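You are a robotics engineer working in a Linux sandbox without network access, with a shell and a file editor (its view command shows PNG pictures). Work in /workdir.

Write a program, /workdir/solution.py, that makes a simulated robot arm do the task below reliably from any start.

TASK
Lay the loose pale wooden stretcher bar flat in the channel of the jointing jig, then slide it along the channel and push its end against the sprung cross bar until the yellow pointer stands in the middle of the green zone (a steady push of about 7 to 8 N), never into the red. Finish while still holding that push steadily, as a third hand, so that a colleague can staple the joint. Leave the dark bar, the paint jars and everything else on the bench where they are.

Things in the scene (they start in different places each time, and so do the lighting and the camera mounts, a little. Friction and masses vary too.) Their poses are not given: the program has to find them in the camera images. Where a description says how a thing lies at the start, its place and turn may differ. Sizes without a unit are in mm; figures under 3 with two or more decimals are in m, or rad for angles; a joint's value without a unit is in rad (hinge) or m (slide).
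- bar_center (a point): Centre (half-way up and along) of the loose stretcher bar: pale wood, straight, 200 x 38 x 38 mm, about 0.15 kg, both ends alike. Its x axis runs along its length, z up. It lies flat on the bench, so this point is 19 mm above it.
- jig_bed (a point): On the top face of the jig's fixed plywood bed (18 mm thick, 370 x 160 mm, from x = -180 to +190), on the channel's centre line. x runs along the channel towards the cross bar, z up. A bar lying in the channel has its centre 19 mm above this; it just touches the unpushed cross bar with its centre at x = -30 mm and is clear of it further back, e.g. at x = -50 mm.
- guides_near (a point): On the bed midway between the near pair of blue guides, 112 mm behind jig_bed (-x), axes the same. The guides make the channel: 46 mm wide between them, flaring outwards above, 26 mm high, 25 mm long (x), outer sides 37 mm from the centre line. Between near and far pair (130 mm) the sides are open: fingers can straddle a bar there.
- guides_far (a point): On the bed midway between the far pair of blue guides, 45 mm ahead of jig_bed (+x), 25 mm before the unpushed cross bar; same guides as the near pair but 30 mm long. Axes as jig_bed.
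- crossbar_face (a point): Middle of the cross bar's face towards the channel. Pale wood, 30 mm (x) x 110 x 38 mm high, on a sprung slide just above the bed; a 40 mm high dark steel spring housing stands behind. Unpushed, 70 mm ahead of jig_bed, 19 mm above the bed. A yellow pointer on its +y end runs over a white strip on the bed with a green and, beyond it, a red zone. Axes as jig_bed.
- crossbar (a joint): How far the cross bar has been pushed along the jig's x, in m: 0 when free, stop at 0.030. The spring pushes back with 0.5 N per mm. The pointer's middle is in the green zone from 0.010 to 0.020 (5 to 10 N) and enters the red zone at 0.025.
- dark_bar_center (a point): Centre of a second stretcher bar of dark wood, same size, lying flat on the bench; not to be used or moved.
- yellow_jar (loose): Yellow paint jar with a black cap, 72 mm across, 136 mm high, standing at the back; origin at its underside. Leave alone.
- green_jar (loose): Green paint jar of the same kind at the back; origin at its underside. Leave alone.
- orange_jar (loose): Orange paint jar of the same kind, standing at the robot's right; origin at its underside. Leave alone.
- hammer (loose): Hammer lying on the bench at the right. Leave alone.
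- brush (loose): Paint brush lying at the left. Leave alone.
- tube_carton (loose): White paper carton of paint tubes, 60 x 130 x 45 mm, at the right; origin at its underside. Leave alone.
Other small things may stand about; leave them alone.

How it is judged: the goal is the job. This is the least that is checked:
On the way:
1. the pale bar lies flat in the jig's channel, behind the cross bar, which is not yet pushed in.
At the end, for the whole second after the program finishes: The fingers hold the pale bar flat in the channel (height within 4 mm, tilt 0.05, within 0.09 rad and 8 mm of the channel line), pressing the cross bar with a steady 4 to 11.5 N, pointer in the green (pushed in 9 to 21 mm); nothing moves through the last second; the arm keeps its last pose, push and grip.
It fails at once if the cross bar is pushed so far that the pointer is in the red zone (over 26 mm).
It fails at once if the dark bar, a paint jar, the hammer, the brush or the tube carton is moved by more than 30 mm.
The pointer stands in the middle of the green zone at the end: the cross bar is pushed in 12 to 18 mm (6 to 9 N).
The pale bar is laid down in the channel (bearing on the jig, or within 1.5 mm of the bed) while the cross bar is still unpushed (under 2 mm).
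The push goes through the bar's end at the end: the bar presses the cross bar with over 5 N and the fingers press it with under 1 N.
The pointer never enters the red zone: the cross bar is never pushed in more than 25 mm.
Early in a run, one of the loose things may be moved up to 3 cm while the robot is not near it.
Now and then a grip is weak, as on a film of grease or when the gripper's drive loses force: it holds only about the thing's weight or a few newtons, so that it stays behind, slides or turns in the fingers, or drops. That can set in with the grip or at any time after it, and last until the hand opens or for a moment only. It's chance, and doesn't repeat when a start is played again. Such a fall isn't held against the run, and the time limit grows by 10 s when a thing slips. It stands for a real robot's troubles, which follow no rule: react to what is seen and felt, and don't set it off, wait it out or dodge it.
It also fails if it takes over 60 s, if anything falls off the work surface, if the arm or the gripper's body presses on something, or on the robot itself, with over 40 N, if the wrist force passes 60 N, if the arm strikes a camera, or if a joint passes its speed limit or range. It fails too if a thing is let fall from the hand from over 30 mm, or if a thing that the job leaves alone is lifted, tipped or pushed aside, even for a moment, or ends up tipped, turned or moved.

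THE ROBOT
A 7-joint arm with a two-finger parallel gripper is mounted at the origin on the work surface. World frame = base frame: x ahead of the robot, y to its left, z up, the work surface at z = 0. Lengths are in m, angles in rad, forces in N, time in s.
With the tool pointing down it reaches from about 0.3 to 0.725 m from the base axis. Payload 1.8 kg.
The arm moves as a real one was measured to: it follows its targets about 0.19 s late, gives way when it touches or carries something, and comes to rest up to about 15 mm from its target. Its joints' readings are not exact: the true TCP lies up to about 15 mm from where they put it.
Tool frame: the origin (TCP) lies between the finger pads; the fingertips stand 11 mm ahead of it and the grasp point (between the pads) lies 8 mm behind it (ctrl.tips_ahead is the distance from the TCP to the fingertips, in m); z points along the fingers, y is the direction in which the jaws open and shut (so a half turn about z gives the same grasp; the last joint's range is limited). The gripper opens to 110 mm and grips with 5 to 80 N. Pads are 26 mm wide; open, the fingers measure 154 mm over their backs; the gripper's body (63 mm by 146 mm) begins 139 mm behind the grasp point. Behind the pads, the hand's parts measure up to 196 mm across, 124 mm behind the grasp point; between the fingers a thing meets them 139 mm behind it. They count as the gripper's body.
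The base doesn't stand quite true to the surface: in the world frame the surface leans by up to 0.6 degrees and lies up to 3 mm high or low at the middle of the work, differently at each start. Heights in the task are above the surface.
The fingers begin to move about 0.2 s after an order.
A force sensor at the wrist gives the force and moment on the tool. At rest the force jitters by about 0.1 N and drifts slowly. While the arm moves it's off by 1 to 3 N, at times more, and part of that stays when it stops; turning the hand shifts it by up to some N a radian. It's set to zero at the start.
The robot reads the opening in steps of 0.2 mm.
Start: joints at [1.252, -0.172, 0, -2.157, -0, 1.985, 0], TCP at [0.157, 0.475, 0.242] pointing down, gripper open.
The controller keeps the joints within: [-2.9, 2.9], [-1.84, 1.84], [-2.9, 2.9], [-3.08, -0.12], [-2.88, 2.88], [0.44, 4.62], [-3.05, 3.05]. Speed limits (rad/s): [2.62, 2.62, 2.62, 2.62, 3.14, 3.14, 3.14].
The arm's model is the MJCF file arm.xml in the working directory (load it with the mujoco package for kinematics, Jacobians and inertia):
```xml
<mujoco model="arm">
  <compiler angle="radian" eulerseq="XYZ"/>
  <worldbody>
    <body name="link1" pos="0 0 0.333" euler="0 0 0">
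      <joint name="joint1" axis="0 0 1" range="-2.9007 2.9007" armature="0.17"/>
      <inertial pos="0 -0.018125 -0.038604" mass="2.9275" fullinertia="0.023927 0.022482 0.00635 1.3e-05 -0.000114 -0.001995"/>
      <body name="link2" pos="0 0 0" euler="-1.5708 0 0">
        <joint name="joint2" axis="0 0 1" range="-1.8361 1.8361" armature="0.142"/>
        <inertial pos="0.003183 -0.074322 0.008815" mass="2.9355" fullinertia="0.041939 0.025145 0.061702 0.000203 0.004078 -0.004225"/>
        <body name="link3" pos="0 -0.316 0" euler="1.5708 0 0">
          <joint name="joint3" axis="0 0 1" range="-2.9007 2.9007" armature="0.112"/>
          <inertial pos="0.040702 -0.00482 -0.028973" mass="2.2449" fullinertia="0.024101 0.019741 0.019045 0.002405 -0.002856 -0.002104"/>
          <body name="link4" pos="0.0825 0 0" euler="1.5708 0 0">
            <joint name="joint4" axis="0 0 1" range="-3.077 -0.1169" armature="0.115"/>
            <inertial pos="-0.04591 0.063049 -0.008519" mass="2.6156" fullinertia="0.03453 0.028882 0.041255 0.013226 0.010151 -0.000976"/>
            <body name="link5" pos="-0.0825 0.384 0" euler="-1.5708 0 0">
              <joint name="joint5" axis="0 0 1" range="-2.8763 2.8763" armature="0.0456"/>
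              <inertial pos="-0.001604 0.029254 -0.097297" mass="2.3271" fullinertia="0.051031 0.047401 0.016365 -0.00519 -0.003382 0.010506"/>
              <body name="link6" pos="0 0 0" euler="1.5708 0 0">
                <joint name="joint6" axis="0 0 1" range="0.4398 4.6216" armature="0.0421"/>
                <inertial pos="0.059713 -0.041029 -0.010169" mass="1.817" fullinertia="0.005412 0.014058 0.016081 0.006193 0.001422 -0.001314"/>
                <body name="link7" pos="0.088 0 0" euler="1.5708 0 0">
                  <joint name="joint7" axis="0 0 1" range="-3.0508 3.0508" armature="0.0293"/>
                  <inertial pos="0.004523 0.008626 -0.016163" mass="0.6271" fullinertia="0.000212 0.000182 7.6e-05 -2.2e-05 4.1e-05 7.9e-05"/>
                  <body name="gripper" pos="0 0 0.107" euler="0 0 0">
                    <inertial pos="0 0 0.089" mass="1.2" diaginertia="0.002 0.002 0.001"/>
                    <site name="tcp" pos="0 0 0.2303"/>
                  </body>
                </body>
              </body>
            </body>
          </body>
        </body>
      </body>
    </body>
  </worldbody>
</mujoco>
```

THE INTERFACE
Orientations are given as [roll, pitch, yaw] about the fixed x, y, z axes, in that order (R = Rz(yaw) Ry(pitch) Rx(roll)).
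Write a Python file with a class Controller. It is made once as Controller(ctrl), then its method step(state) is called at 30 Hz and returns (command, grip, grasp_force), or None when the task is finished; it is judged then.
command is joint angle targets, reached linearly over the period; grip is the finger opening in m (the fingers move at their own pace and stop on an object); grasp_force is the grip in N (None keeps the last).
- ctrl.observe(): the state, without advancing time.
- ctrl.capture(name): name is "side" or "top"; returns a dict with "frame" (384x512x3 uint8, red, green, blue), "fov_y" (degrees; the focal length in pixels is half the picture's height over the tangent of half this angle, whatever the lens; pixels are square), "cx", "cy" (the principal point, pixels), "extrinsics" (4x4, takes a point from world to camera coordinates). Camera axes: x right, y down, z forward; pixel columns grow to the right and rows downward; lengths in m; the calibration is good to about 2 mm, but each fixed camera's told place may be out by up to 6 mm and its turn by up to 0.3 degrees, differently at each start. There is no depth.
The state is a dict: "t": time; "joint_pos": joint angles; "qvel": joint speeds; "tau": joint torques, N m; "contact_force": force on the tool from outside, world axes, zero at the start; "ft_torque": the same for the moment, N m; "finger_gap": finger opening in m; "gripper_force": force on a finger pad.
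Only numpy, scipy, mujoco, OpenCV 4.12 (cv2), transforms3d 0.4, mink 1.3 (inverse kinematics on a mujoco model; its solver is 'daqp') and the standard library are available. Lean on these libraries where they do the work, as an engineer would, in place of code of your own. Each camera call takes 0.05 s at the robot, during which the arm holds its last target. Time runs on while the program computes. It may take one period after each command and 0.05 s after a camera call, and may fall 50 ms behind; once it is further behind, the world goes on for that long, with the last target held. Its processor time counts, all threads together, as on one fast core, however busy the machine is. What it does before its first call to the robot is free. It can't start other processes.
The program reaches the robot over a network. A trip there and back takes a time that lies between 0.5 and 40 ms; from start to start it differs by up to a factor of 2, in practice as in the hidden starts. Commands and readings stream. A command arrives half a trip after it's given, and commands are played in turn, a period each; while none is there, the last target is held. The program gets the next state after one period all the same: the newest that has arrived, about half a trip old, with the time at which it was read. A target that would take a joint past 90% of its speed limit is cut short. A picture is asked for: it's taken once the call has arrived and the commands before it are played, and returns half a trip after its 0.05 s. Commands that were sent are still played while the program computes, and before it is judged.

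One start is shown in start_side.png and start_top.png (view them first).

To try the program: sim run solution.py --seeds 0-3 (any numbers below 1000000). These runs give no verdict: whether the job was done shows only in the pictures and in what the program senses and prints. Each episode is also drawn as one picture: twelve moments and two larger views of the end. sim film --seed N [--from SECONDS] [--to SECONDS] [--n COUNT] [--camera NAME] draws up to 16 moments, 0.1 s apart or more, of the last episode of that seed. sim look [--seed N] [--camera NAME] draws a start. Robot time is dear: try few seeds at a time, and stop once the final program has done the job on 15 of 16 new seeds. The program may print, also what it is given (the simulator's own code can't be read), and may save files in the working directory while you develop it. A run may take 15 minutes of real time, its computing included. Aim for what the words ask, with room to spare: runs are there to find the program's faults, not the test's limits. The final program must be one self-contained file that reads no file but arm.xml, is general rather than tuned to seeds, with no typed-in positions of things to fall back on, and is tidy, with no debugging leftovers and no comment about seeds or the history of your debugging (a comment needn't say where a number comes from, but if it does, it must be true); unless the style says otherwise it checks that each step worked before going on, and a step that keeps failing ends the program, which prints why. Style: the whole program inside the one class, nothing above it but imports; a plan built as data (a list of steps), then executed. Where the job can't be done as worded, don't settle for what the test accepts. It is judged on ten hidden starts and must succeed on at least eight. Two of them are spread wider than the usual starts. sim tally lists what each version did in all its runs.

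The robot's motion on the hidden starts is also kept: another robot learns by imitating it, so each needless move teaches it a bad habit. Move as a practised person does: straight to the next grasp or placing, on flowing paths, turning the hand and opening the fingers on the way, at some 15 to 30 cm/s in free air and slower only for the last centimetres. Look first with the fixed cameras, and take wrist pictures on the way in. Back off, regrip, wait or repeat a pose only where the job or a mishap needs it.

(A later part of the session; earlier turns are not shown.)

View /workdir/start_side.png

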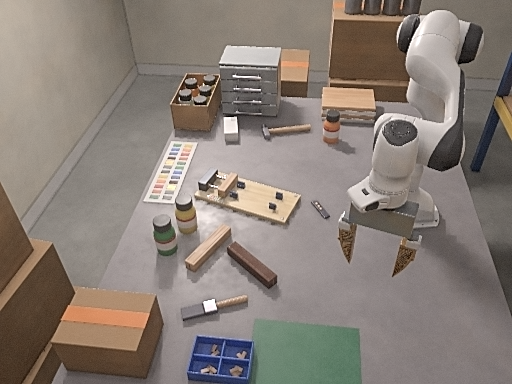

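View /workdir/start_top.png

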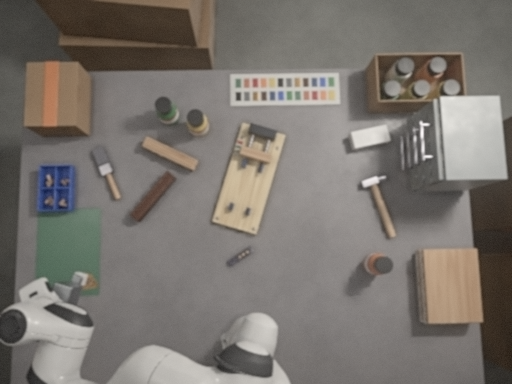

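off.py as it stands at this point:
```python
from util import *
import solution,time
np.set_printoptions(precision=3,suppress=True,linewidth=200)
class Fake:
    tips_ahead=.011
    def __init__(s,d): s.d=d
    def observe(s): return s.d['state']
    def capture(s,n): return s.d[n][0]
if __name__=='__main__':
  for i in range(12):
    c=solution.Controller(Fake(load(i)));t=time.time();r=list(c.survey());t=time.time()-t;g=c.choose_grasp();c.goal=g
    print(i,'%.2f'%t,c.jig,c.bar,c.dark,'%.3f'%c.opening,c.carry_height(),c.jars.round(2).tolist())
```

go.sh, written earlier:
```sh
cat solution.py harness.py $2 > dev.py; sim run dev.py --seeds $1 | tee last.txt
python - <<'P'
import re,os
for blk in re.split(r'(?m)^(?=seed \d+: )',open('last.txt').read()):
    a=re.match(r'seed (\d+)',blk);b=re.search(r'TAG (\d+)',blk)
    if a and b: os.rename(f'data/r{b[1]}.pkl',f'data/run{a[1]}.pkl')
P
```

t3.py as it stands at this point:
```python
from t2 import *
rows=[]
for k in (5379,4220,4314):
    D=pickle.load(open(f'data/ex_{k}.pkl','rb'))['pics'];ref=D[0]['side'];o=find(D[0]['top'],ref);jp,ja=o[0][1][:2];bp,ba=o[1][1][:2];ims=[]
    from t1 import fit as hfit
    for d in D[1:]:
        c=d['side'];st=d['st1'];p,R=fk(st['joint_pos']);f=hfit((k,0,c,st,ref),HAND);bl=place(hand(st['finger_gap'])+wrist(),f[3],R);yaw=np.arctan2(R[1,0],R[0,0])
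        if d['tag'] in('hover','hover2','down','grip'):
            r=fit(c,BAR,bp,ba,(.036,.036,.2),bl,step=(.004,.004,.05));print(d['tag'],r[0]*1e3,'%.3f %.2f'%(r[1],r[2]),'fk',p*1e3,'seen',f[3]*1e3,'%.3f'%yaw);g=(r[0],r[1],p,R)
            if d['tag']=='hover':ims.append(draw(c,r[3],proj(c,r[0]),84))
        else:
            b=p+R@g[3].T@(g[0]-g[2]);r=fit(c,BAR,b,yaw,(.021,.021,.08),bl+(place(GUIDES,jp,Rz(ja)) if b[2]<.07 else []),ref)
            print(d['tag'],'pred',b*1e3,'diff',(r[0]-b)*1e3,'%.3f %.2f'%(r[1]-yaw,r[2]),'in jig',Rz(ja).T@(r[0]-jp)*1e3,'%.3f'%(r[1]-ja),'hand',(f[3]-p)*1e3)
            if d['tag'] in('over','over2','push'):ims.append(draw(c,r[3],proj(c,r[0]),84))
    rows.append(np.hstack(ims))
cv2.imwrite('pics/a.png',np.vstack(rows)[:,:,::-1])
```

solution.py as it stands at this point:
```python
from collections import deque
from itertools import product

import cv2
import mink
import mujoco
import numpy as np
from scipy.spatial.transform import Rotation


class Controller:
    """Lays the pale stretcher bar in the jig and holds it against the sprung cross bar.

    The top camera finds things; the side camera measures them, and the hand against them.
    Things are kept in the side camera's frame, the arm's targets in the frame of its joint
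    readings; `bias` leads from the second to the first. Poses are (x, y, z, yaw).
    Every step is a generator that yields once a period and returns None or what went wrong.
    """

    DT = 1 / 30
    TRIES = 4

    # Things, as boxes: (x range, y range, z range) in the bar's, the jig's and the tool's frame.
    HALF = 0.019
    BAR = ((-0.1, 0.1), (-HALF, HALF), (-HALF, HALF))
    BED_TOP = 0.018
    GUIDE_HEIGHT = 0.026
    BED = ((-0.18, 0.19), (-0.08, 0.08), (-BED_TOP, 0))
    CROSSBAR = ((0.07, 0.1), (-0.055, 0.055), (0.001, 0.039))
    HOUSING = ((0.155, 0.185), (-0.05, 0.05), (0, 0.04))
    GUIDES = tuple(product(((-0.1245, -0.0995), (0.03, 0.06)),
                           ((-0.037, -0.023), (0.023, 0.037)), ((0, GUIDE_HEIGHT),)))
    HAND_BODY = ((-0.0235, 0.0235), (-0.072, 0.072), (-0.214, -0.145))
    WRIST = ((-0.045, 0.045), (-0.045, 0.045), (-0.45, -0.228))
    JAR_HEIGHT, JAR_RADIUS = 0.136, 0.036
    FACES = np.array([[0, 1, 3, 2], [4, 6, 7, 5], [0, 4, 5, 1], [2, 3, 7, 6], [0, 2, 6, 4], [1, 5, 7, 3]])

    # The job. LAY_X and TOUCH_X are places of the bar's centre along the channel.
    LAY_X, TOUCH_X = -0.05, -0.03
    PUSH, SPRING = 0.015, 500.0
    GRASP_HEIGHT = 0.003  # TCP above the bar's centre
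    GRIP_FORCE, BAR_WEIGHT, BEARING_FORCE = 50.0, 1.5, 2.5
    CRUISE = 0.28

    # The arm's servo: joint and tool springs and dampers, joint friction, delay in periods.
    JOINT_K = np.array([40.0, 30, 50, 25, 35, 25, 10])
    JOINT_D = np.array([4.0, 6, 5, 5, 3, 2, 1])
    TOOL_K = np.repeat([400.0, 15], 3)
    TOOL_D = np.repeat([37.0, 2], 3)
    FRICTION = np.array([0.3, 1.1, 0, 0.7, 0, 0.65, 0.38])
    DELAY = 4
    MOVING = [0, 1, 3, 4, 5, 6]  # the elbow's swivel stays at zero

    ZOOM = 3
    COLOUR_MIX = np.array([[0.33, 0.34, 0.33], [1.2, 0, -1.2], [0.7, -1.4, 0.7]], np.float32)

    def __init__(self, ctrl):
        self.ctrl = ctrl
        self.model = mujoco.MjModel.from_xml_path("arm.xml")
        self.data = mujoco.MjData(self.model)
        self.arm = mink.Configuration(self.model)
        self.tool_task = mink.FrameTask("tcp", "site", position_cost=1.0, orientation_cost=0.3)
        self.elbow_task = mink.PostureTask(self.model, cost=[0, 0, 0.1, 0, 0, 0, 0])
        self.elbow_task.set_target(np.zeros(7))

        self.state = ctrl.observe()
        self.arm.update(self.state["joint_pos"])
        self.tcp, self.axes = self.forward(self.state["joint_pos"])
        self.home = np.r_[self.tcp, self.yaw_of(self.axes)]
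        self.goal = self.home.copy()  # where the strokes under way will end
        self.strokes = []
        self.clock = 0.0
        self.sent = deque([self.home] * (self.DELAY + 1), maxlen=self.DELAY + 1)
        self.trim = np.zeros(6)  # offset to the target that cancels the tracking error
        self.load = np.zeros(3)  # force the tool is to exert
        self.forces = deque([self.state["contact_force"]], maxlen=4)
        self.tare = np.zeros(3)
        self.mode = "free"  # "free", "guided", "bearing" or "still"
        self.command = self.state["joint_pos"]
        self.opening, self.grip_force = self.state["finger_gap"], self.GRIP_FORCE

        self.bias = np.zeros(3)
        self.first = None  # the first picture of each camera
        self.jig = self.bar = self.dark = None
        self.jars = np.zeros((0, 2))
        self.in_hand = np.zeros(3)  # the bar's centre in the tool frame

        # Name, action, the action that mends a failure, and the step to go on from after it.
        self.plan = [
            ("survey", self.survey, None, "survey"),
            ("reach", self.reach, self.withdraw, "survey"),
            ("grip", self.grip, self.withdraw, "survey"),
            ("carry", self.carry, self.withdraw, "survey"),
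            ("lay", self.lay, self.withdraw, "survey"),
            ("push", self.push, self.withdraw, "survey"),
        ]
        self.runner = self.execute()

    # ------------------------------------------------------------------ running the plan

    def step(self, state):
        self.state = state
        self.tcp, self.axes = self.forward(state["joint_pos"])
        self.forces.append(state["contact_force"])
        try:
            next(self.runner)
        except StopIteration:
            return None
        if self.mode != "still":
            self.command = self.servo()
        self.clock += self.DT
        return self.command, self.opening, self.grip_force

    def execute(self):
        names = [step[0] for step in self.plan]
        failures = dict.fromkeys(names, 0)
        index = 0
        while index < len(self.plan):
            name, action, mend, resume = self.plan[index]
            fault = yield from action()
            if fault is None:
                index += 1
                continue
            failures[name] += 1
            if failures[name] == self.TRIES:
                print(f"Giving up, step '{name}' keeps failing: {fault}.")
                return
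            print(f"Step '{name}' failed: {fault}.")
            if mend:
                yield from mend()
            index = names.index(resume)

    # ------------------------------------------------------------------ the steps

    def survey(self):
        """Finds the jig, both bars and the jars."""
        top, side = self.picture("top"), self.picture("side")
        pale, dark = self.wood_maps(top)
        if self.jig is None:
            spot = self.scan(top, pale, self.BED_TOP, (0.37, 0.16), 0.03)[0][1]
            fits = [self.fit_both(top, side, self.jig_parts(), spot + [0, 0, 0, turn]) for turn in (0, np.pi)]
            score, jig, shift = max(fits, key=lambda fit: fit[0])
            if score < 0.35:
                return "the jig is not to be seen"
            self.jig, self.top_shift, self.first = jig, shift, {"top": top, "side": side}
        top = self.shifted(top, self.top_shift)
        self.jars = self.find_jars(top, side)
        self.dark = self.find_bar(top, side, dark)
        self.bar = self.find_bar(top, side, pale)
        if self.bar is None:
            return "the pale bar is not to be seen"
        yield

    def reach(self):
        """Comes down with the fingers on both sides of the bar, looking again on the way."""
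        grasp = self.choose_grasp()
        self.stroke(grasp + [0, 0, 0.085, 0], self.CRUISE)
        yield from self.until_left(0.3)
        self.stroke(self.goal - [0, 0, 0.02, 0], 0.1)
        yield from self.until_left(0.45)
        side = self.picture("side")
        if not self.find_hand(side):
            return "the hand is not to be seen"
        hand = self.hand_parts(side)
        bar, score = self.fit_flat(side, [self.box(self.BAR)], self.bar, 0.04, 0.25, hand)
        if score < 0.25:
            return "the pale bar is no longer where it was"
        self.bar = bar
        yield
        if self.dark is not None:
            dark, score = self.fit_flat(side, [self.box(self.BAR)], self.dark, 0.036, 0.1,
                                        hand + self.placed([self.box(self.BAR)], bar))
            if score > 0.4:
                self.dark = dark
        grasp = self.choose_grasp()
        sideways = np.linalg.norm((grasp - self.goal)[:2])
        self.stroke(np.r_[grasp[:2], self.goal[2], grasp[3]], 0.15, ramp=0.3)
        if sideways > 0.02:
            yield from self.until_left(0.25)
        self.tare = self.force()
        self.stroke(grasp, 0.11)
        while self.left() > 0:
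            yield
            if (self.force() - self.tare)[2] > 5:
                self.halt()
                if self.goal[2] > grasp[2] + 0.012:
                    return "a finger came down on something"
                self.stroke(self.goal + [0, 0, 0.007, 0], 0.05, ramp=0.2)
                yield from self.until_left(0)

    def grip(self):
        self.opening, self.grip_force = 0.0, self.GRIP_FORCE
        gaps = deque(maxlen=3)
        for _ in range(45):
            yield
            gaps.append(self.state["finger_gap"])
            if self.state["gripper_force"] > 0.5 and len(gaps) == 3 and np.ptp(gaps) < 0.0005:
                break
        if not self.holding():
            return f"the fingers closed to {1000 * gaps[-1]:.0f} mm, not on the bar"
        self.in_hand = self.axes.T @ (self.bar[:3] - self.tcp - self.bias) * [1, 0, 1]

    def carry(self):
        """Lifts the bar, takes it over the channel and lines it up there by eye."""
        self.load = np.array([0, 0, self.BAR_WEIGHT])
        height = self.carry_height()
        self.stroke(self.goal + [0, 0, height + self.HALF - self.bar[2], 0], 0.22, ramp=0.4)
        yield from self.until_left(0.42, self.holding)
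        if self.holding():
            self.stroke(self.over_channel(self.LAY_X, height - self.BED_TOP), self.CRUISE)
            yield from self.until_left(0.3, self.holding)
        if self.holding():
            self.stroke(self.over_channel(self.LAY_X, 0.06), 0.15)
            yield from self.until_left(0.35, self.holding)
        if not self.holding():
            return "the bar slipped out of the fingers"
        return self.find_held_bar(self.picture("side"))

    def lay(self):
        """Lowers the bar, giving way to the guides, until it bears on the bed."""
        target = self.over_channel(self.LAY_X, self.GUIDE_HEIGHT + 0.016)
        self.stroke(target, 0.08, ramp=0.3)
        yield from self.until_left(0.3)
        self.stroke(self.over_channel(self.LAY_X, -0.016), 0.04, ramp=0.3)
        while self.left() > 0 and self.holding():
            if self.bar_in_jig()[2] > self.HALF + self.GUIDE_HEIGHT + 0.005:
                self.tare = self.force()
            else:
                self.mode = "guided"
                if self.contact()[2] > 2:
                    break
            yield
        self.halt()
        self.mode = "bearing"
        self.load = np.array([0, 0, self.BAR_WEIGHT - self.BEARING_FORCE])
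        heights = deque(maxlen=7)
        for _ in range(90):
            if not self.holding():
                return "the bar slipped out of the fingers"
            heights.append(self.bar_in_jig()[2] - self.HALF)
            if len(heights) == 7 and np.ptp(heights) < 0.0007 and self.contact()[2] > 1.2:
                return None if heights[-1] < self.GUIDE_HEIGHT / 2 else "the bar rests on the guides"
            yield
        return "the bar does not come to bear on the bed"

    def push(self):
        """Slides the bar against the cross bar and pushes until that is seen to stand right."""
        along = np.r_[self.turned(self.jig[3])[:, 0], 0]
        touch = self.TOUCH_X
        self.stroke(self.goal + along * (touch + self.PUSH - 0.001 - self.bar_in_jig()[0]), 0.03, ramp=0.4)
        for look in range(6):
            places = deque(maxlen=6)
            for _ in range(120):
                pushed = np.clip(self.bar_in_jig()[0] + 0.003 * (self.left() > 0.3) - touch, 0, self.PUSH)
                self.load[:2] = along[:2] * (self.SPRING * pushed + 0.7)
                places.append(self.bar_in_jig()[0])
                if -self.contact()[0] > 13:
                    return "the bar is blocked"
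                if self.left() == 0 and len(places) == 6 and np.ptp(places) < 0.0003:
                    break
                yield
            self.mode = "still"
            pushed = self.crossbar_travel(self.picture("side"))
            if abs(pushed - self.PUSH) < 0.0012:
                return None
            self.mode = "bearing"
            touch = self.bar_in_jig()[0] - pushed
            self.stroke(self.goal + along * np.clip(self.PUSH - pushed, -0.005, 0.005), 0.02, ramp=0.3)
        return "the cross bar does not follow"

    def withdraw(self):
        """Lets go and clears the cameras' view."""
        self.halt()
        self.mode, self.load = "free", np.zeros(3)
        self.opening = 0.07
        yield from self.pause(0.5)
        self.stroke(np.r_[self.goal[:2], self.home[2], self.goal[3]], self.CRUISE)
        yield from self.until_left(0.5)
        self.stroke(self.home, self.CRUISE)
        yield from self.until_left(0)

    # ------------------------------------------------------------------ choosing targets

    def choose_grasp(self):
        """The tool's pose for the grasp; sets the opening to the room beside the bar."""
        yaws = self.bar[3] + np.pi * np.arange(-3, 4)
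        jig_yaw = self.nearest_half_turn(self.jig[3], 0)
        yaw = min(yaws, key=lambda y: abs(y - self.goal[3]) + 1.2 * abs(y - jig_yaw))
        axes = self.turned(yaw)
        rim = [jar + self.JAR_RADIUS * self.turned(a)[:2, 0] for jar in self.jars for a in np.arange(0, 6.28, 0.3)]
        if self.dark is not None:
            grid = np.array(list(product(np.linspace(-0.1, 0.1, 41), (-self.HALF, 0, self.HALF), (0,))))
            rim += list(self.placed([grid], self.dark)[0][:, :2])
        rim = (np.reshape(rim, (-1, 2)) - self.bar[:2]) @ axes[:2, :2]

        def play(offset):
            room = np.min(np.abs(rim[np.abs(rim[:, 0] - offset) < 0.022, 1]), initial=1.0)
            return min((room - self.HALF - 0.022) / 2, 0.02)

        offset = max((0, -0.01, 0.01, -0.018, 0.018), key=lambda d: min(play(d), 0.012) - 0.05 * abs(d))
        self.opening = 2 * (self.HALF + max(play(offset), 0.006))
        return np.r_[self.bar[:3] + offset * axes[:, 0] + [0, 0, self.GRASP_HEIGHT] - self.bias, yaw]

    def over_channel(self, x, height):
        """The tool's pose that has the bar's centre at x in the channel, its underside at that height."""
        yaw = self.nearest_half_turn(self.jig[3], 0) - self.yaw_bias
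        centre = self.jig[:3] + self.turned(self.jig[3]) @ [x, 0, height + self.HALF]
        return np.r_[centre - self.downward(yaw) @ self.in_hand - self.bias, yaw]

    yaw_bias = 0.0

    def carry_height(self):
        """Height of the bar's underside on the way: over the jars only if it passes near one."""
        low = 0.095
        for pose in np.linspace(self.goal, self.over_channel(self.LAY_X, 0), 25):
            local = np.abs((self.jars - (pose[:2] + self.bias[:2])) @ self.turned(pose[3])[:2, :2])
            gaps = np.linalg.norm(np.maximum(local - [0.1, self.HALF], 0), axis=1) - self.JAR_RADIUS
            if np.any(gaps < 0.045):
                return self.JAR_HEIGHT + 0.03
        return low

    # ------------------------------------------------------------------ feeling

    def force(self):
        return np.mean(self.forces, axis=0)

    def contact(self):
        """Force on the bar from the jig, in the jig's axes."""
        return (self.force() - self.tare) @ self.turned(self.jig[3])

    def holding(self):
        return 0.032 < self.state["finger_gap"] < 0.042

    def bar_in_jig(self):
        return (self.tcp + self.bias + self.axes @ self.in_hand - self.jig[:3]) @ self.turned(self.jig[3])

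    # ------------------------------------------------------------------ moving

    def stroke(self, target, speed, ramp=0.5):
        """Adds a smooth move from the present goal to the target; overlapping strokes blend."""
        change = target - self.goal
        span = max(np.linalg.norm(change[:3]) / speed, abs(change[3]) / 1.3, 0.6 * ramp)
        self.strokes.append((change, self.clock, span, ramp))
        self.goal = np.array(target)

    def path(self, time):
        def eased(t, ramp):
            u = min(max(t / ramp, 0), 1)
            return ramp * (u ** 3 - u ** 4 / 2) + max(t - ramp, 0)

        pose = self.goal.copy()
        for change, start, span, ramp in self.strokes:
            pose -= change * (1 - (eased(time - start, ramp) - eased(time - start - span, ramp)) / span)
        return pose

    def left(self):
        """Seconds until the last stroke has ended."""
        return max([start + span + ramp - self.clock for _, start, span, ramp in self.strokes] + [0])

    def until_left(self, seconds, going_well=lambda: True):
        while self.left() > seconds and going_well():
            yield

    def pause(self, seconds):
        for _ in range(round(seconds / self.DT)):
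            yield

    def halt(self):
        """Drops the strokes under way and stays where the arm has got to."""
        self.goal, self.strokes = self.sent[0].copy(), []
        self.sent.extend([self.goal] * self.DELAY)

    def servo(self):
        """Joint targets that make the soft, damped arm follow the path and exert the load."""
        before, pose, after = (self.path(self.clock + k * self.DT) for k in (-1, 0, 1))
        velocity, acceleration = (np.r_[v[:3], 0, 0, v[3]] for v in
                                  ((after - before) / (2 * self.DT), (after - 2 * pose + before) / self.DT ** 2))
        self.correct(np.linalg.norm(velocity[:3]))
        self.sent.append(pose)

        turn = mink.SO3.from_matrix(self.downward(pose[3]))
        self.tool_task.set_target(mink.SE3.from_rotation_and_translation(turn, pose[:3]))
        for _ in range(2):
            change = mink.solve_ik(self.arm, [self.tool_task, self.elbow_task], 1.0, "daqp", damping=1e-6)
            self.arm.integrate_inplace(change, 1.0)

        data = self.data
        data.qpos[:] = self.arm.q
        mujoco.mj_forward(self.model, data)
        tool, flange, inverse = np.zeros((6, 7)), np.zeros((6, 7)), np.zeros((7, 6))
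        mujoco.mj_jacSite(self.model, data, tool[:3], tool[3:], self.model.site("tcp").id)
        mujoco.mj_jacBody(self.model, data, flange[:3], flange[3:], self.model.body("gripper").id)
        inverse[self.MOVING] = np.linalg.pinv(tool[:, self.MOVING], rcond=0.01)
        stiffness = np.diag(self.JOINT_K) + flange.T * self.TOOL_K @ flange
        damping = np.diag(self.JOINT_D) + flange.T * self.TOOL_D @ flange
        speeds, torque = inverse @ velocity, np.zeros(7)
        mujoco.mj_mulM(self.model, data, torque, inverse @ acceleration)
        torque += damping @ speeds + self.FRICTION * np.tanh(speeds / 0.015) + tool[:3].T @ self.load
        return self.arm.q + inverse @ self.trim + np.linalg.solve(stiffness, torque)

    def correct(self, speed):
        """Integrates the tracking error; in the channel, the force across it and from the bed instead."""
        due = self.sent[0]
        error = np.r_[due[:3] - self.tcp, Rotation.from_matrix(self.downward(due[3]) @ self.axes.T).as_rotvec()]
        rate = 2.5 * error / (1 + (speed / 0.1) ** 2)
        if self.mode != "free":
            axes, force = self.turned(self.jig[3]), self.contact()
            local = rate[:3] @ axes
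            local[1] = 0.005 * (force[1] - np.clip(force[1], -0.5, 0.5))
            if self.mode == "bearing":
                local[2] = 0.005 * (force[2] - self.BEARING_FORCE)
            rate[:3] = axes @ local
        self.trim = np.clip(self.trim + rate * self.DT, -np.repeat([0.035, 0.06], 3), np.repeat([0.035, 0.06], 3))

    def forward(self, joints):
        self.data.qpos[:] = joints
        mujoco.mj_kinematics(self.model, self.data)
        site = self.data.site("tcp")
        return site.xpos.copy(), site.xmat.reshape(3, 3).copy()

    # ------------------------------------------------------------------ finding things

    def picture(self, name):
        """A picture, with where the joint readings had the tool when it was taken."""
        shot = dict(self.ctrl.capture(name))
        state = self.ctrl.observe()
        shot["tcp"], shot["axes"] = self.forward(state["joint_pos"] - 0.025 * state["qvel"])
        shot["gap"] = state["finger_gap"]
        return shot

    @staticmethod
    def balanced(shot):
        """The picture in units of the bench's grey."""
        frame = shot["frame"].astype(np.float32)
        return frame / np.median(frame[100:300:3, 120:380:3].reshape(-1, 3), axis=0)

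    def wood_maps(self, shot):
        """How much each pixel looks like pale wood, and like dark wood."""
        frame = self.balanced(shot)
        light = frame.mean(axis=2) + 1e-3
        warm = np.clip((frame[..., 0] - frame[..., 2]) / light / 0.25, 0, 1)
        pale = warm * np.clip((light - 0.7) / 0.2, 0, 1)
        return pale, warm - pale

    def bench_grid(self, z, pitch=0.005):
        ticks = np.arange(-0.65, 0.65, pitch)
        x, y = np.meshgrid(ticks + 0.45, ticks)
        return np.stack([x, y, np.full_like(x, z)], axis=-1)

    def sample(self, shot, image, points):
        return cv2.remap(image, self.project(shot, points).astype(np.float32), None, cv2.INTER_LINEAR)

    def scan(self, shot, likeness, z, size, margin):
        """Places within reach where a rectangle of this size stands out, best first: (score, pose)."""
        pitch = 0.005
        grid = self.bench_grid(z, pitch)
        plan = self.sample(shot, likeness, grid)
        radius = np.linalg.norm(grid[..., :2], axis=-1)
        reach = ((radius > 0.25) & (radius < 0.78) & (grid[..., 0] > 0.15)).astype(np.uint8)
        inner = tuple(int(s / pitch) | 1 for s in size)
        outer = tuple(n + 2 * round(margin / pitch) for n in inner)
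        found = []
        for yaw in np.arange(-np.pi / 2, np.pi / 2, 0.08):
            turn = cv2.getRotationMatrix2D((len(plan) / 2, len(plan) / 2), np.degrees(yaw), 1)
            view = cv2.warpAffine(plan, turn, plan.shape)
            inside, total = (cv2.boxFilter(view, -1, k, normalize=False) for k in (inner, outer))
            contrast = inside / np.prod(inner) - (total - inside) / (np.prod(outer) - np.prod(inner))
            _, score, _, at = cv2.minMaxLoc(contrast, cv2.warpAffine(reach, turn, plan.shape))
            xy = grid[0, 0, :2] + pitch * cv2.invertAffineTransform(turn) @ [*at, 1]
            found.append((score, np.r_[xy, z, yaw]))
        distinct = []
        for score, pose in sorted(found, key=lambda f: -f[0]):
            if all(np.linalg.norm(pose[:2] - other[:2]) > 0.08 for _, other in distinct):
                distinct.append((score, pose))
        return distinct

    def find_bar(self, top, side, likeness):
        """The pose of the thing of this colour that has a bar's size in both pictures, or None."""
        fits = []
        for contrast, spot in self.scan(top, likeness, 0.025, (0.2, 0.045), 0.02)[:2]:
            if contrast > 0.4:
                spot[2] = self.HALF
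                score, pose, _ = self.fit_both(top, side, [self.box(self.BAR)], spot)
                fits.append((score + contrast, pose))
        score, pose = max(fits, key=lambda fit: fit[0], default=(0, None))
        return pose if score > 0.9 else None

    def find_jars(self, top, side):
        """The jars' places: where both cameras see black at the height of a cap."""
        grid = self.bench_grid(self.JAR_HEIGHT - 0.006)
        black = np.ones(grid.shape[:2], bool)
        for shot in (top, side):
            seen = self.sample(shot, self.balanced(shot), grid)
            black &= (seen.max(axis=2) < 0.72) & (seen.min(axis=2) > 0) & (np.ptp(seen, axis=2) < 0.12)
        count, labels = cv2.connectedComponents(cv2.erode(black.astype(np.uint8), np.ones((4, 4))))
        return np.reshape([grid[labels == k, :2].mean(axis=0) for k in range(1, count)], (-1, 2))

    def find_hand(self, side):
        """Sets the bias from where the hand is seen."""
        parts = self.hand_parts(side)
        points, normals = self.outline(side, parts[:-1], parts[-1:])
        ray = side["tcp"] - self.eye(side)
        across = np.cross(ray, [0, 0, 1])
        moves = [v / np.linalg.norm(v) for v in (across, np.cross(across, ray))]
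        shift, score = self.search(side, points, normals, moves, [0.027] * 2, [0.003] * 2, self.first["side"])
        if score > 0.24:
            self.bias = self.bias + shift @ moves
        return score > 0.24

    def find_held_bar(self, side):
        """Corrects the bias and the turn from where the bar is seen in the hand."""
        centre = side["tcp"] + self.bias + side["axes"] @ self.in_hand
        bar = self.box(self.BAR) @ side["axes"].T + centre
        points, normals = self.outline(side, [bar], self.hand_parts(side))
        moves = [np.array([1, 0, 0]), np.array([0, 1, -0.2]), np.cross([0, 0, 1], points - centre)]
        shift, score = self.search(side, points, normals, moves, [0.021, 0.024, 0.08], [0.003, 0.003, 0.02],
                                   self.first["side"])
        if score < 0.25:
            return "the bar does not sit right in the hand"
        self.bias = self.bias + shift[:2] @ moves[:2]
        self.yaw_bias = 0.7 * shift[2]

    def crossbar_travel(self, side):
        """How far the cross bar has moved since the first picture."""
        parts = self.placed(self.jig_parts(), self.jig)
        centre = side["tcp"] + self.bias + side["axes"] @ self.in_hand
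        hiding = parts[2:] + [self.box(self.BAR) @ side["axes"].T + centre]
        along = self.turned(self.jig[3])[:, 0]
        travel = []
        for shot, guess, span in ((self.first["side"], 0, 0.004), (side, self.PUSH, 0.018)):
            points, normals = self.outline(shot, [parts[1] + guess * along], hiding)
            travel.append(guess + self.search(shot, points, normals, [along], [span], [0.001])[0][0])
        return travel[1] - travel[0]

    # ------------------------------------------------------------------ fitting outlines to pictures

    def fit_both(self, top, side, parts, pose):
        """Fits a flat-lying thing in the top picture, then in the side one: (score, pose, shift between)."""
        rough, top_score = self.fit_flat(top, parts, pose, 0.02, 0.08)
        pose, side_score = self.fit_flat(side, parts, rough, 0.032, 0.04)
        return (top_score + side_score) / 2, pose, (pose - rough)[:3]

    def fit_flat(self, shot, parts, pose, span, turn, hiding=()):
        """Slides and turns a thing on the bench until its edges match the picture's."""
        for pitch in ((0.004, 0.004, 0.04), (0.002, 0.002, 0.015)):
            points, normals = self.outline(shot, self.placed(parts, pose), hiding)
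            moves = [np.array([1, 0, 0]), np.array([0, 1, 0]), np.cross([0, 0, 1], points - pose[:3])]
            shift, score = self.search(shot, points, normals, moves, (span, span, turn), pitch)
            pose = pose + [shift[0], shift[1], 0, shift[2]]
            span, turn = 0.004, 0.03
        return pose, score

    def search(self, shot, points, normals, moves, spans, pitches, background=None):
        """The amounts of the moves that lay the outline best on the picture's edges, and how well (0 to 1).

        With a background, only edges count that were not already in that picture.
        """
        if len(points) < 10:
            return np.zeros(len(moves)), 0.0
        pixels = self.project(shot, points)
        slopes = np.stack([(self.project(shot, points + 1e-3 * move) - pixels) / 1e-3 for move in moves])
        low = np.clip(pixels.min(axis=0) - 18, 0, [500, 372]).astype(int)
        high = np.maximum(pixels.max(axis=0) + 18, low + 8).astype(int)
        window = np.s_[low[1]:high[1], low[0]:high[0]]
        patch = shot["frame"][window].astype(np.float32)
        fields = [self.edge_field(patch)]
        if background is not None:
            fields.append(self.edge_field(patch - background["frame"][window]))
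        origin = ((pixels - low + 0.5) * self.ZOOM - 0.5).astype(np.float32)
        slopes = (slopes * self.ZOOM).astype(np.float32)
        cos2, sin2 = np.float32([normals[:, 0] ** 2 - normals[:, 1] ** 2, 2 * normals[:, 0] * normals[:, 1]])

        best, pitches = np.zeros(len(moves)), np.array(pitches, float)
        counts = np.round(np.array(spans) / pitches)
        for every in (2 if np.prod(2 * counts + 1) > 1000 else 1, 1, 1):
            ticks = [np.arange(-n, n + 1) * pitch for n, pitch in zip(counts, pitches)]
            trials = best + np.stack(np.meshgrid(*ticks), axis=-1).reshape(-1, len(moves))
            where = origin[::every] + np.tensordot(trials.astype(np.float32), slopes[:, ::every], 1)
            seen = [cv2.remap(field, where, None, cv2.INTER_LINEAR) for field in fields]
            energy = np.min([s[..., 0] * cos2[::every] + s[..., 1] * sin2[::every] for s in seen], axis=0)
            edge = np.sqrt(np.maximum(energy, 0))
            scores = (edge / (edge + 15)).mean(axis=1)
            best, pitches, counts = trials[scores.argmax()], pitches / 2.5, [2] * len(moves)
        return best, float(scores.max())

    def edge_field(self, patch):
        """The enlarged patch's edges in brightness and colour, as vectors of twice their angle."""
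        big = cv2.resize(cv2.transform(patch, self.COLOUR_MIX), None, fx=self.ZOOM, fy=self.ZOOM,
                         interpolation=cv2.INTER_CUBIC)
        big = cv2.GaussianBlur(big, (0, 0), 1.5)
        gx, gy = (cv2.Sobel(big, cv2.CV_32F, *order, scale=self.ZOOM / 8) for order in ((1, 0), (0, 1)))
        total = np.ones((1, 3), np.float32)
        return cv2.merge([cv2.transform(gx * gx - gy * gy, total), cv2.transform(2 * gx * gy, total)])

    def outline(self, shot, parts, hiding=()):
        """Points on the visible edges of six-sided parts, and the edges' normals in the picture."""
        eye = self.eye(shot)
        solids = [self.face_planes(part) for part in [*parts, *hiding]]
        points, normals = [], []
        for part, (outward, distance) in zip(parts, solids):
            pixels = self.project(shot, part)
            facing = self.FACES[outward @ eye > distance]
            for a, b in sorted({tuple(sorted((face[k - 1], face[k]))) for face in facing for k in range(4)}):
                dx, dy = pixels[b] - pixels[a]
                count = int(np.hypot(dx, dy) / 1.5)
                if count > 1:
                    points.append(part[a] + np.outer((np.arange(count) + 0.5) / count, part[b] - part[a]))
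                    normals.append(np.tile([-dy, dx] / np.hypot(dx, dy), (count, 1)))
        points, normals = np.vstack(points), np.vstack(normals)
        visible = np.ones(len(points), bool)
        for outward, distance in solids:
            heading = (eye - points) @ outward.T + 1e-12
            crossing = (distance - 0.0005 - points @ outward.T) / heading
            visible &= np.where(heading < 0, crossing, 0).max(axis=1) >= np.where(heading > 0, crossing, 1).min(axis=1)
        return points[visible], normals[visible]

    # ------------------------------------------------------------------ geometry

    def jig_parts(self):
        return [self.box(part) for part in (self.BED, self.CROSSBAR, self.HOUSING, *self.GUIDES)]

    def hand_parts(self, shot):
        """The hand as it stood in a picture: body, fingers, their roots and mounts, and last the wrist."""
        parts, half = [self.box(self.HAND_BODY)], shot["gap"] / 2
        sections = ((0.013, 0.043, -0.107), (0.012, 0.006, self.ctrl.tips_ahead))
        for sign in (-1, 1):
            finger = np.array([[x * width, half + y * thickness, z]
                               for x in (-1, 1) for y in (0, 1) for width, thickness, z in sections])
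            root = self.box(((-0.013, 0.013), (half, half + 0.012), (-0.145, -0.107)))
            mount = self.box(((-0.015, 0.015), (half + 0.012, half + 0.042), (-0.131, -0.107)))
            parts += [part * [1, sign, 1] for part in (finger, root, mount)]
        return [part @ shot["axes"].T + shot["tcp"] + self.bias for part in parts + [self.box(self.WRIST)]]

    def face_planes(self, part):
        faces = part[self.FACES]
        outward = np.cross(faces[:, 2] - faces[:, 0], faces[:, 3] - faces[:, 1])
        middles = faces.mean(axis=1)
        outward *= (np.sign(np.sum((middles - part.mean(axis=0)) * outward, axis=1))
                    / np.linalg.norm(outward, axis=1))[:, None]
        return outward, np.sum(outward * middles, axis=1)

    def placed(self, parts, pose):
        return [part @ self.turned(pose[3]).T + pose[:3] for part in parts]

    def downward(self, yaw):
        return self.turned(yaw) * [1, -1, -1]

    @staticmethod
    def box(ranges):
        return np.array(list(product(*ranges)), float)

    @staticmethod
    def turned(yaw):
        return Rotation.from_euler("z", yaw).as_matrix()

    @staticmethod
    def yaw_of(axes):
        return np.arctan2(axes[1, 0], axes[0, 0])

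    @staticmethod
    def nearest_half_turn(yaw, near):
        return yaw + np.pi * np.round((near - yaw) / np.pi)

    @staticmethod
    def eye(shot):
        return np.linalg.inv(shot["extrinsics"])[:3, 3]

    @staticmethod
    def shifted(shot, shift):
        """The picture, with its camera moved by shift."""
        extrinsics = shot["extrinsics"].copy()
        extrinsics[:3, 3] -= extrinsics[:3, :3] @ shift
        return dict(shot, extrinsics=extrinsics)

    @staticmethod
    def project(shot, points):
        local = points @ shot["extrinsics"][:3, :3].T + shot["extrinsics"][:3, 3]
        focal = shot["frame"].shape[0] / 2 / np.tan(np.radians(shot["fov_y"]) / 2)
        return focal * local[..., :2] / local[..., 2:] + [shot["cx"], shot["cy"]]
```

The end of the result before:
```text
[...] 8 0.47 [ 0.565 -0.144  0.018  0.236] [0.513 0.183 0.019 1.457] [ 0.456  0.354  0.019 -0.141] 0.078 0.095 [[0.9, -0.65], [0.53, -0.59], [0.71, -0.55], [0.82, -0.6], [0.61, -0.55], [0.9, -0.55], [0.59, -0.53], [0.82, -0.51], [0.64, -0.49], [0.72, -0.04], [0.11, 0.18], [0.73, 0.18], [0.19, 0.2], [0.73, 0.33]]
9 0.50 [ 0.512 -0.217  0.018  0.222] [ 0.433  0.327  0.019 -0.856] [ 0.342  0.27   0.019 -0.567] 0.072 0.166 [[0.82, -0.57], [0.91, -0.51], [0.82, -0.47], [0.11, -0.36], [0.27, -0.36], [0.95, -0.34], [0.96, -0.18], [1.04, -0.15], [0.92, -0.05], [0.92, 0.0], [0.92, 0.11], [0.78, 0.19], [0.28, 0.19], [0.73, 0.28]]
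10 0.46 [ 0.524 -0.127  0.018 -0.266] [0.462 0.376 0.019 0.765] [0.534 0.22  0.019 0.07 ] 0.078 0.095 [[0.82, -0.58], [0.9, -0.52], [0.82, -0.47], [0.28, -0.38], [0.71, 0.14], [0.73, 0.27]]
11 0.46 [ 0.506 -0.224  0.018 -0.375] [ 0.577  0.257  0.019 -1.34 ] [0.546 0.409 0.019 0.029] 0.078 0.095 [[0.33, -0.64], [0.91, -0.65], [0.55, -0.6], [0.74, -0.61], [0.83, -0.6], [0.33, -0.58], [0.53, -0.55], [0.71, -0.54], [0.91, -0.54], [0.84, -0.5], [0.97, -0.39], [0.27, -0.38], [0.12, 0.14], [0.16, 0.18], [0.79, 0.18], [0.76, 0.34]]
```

```bash
cd /workdir; cat > t4.py <<'E'
from off import *
rows=[]
for i in (3,7,6,9,10,11):
    c=solution.Controller(Fake(load(i)));list(c.survey());top=c.shifted(c.first['top'],c.top_shift);side=c.first['side']
    g=c.bench_grid(.13,.004)[110:270,190:270];g2=g-[0,0,.035];r=[]
    for s,gg in((top,g),(side,g),(top,g2),(side,g2)):
        a=c.sample(s,c.balanced(s),gg);r+=[a*120,np.repeat((np.ptp(a,axis=2)*255)[...,None],3,2)]
    rows.append(np.hstack(r))
cv2.imwrite('pics/a.png',cv2.resize(np.clip(np.hstack([np.vstack(rows[:3]),np.vstack(rows[3:])]),0,255).astype(np.uint8)[:,:,::-1],None,fx=1.6,fy=1.6))
E
python t4.py
```

View /workdir/pics/a.png

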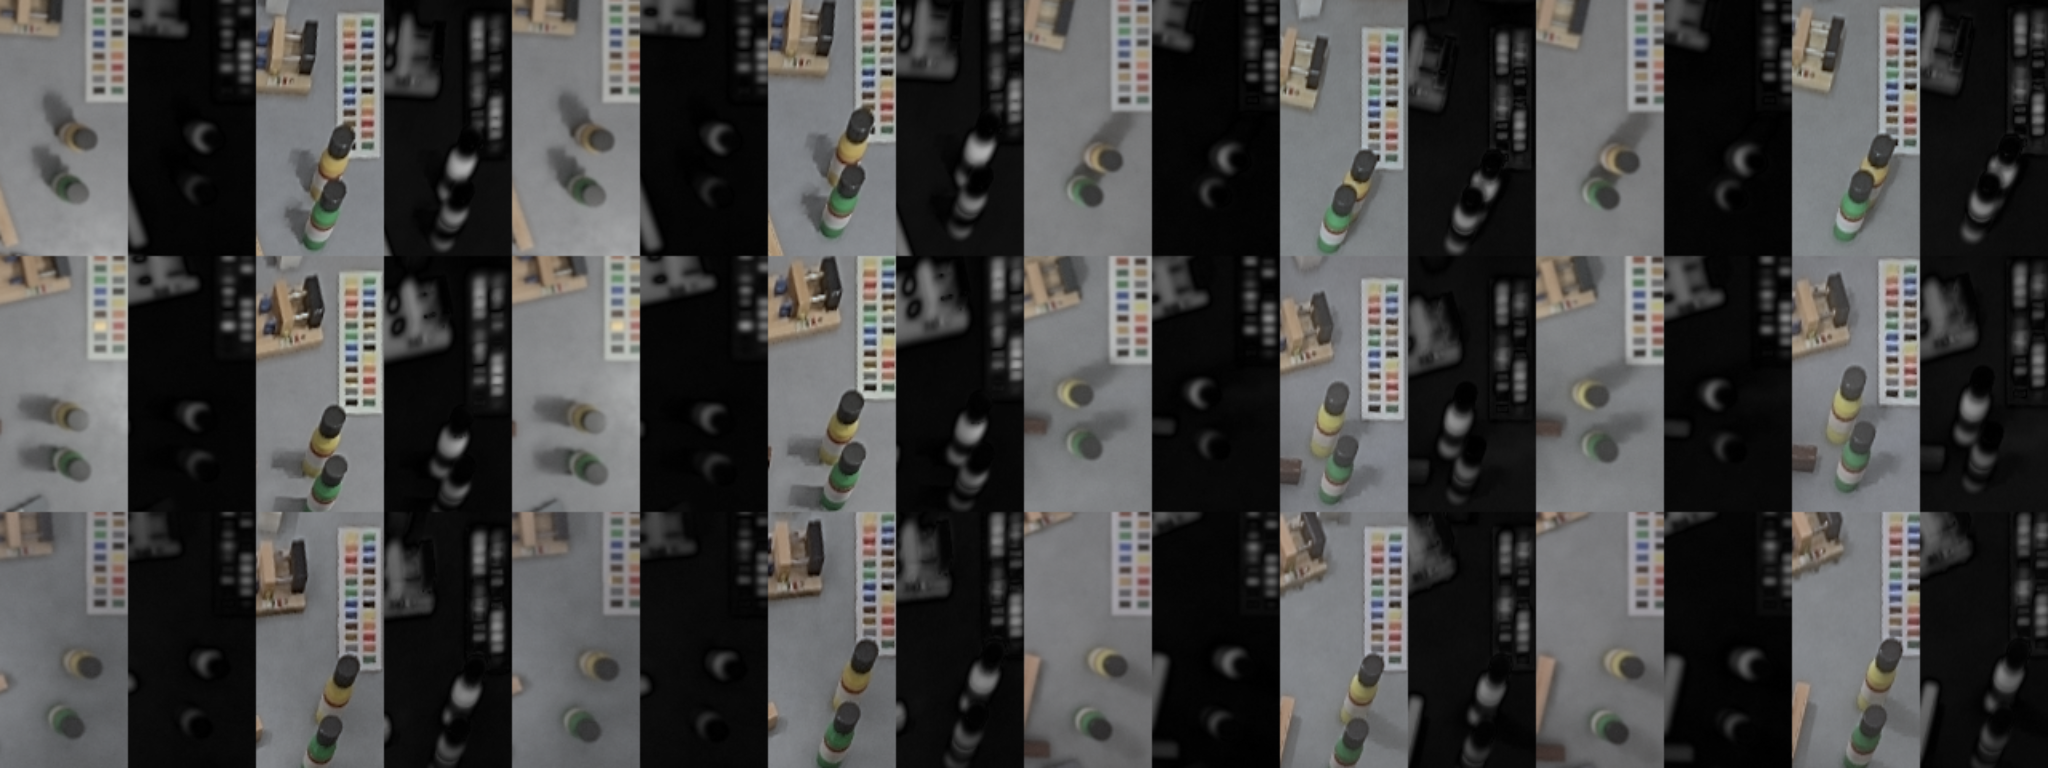

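```bash
cd /workdir; python - <<'E'
s=open('solution.py').read()
a=s.index('    def find_jars');b=s.index('    def find_hand')
s=s[:a]+'''    def find_jars(self, top, side):
        """Points of the jars at the back: where both cameras see green or yellow at their shoulders' height."""
        grid = self.bench_grid(0.085)
        paint = np.any(np.abs((grid - self.jig[:3]) @ self.turned(self.jig[3]))[..., :2] > [0.2, 0.09], axis=-1)
        for shot in (top, side):
            red, green, blue = cv2.split(self.sample(shot, self.balanced(shot), grid))
            paint &= (green - blue > 0.1) & (red - green < 0.45 * (green - blue))
        return grid[cv2.morphologyEx(paint.astype(np.uint8), cv2.MORPH_OPEN, np.ones((2, 2))) > 0, :2]

'''+s[b:]
s=s.replace("rim = [jar + self.JAR_RADIUS * self.turned(a)[:2, 0] for jar in self.jars for a in np.arange(0, 6.28, 0.3)]","rim = list(self.jars)")
s=s.replace(" - self.JAR_RADIUS\n            if np.any(gaps < 0.045)","\n            if np.any(gaps < 0.055)").replace("JAR_HEIGHT, JAR_RADIUS = 0.136, 0.036","JAR_HEIGHT = 0.136")
open('solution.py','w').write(s)
E
cat > t4.py <<'E'
from off import *
ims=[]
for i in range(12):
    c=solution.Controller(Fake(load(i)));list(c.survey());top=c.shifted(c.first['top'],c.top_shift);im=top['frame'].copy();c.goal=c.choose_grasp();print(c.carry_height(),end=' ')
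    for u,v in c.project(top,np.c_[c.jars,np.full(len(c.jars),.085)]).astype(int): cv2.circle(im,(int(u),int(v)),0,(255,0,255))
    ims.append(im[50:300,30:430])
cv2.imwrite('pics/a.png',np.vstack([np.hstack(ims[i:i+4]) for i in(0,4,8)])[:,:,::-1])
E
python t4.py; bash go.sh 0-1
```

View /workdir/pics/a.png

```text
0.095 0.095 0.095 0.095 0.095 0.095 0.095 0.095 0.095 0.095 0.095 0.095 seed 0: ran (12.5 s, 0.28 s of it while the program computed)
  peaks (forces smoothed over 0.04 s; joint_speed as a share of its limit): {'wrist_N': 6.81, 'joint_speed': 0.2}
  printed:
    0.45 survey  bias [0. 0. 0.] inhand [0. 0. 0.] open 110
       fit reach [ 9.2 -6.2] 0.41
       fit reach [0.6 1.  3.2] 0.46
       fit reach [-0.6  0.6  0. ] 0.59
    3.73 reach  bias [-9.9  2.8 -4.3] inhand [0. 0. 0.] open 78
    4.16 grip  bias [-9.9  2.8 -4.3] inhand [-1.3  0.   5.7] open 0
       fit carry [ 4.2  4.8 -2.4] 0.43
    6.86 carry  bias [-5.7  7.6 -5.2] inhand [-1.3  0.   5.7] open 0 bar [-51.5   8.9  87.5] F [-0.6 -0.3 -1.7]
    8.53 lay  bias [-5.7  7.6 -5.2] inhand [-1.3  0.   5.7] open 0 bar [-49.   -1.4  28.7] F [-1.2 -1.5  6.7]
       10.23 travel 10.0 x [-16.4  -2.6  29.2] F [-4.6 -0.1  1.2]
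       11.04 travel 13.8 x [-12.5  -2.6  29.2] F [-6.5 -0.2  2.9]
    11.04 push  bias [-5.7  7.6 -5.2] inhand [-1.3  0.   5.7] open 0 bar [-12.5  -2.6  29.2] F [-6.5 -0.2  2.9]
    TAG 1516540
seed 1: ran (12.87 s, 0.29 s of it while the program computed)
  peaks (forces smoothed over 0.04 s; joint_speed as a share of its limit): {'wrist_N': 8.07, 'joint_speed': 0.22}
  printed:
    0.47 survey  bias [0. 0. 0.] inhand [0. 0. 0.] open 110
       fit reach [ 9.7 -1.8] 0.51
       fit reach [ 0.   0.  -6.4] 0.61
       fit reach [-0.6  0.  -3.2] 0.61
    3.36 reach  bias [-9.8  0.6 -1.1] inhand [0. 0. 0.] open 78
    3.79 grip  bias [-9.8  0.6 -1.1] inhand [-1.1  0.   5.7] open 0
       fit carry [ 1.8  4.3 -5.6] 0.53
    6.59 carry  bias [-8.   4.9 -2. ] inhand [-1.1  0.   5.7] open 0 bar [-47.6   7.5  87.8] F [-0.7 -0.2 -1.4]
    8.33 lay  bias [-8.   4.9 -2. ] inhand [-1.1  0.   5.7] open 0 bar [-47.6  -1.2  26.2] F [0.5 0.1 3.3]
       11.40 travel 15.4 x [-16.7  -3.   17.7] F [-7.7 -0.1  2.5]
    11.40 push  bias [-8.   4.9 -2. ] inhand [-1.1  0.   5.7] open 0 bar [-16.7  -3.   17.7] F [-7.7 -0.1  2.5]
    TAG 1516367
seed 0 drawn, picture: /workdir/pics/film_19_0.png
seed 1 drawn, picture: /workdir/pics/film_19_1.png
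2 run
```

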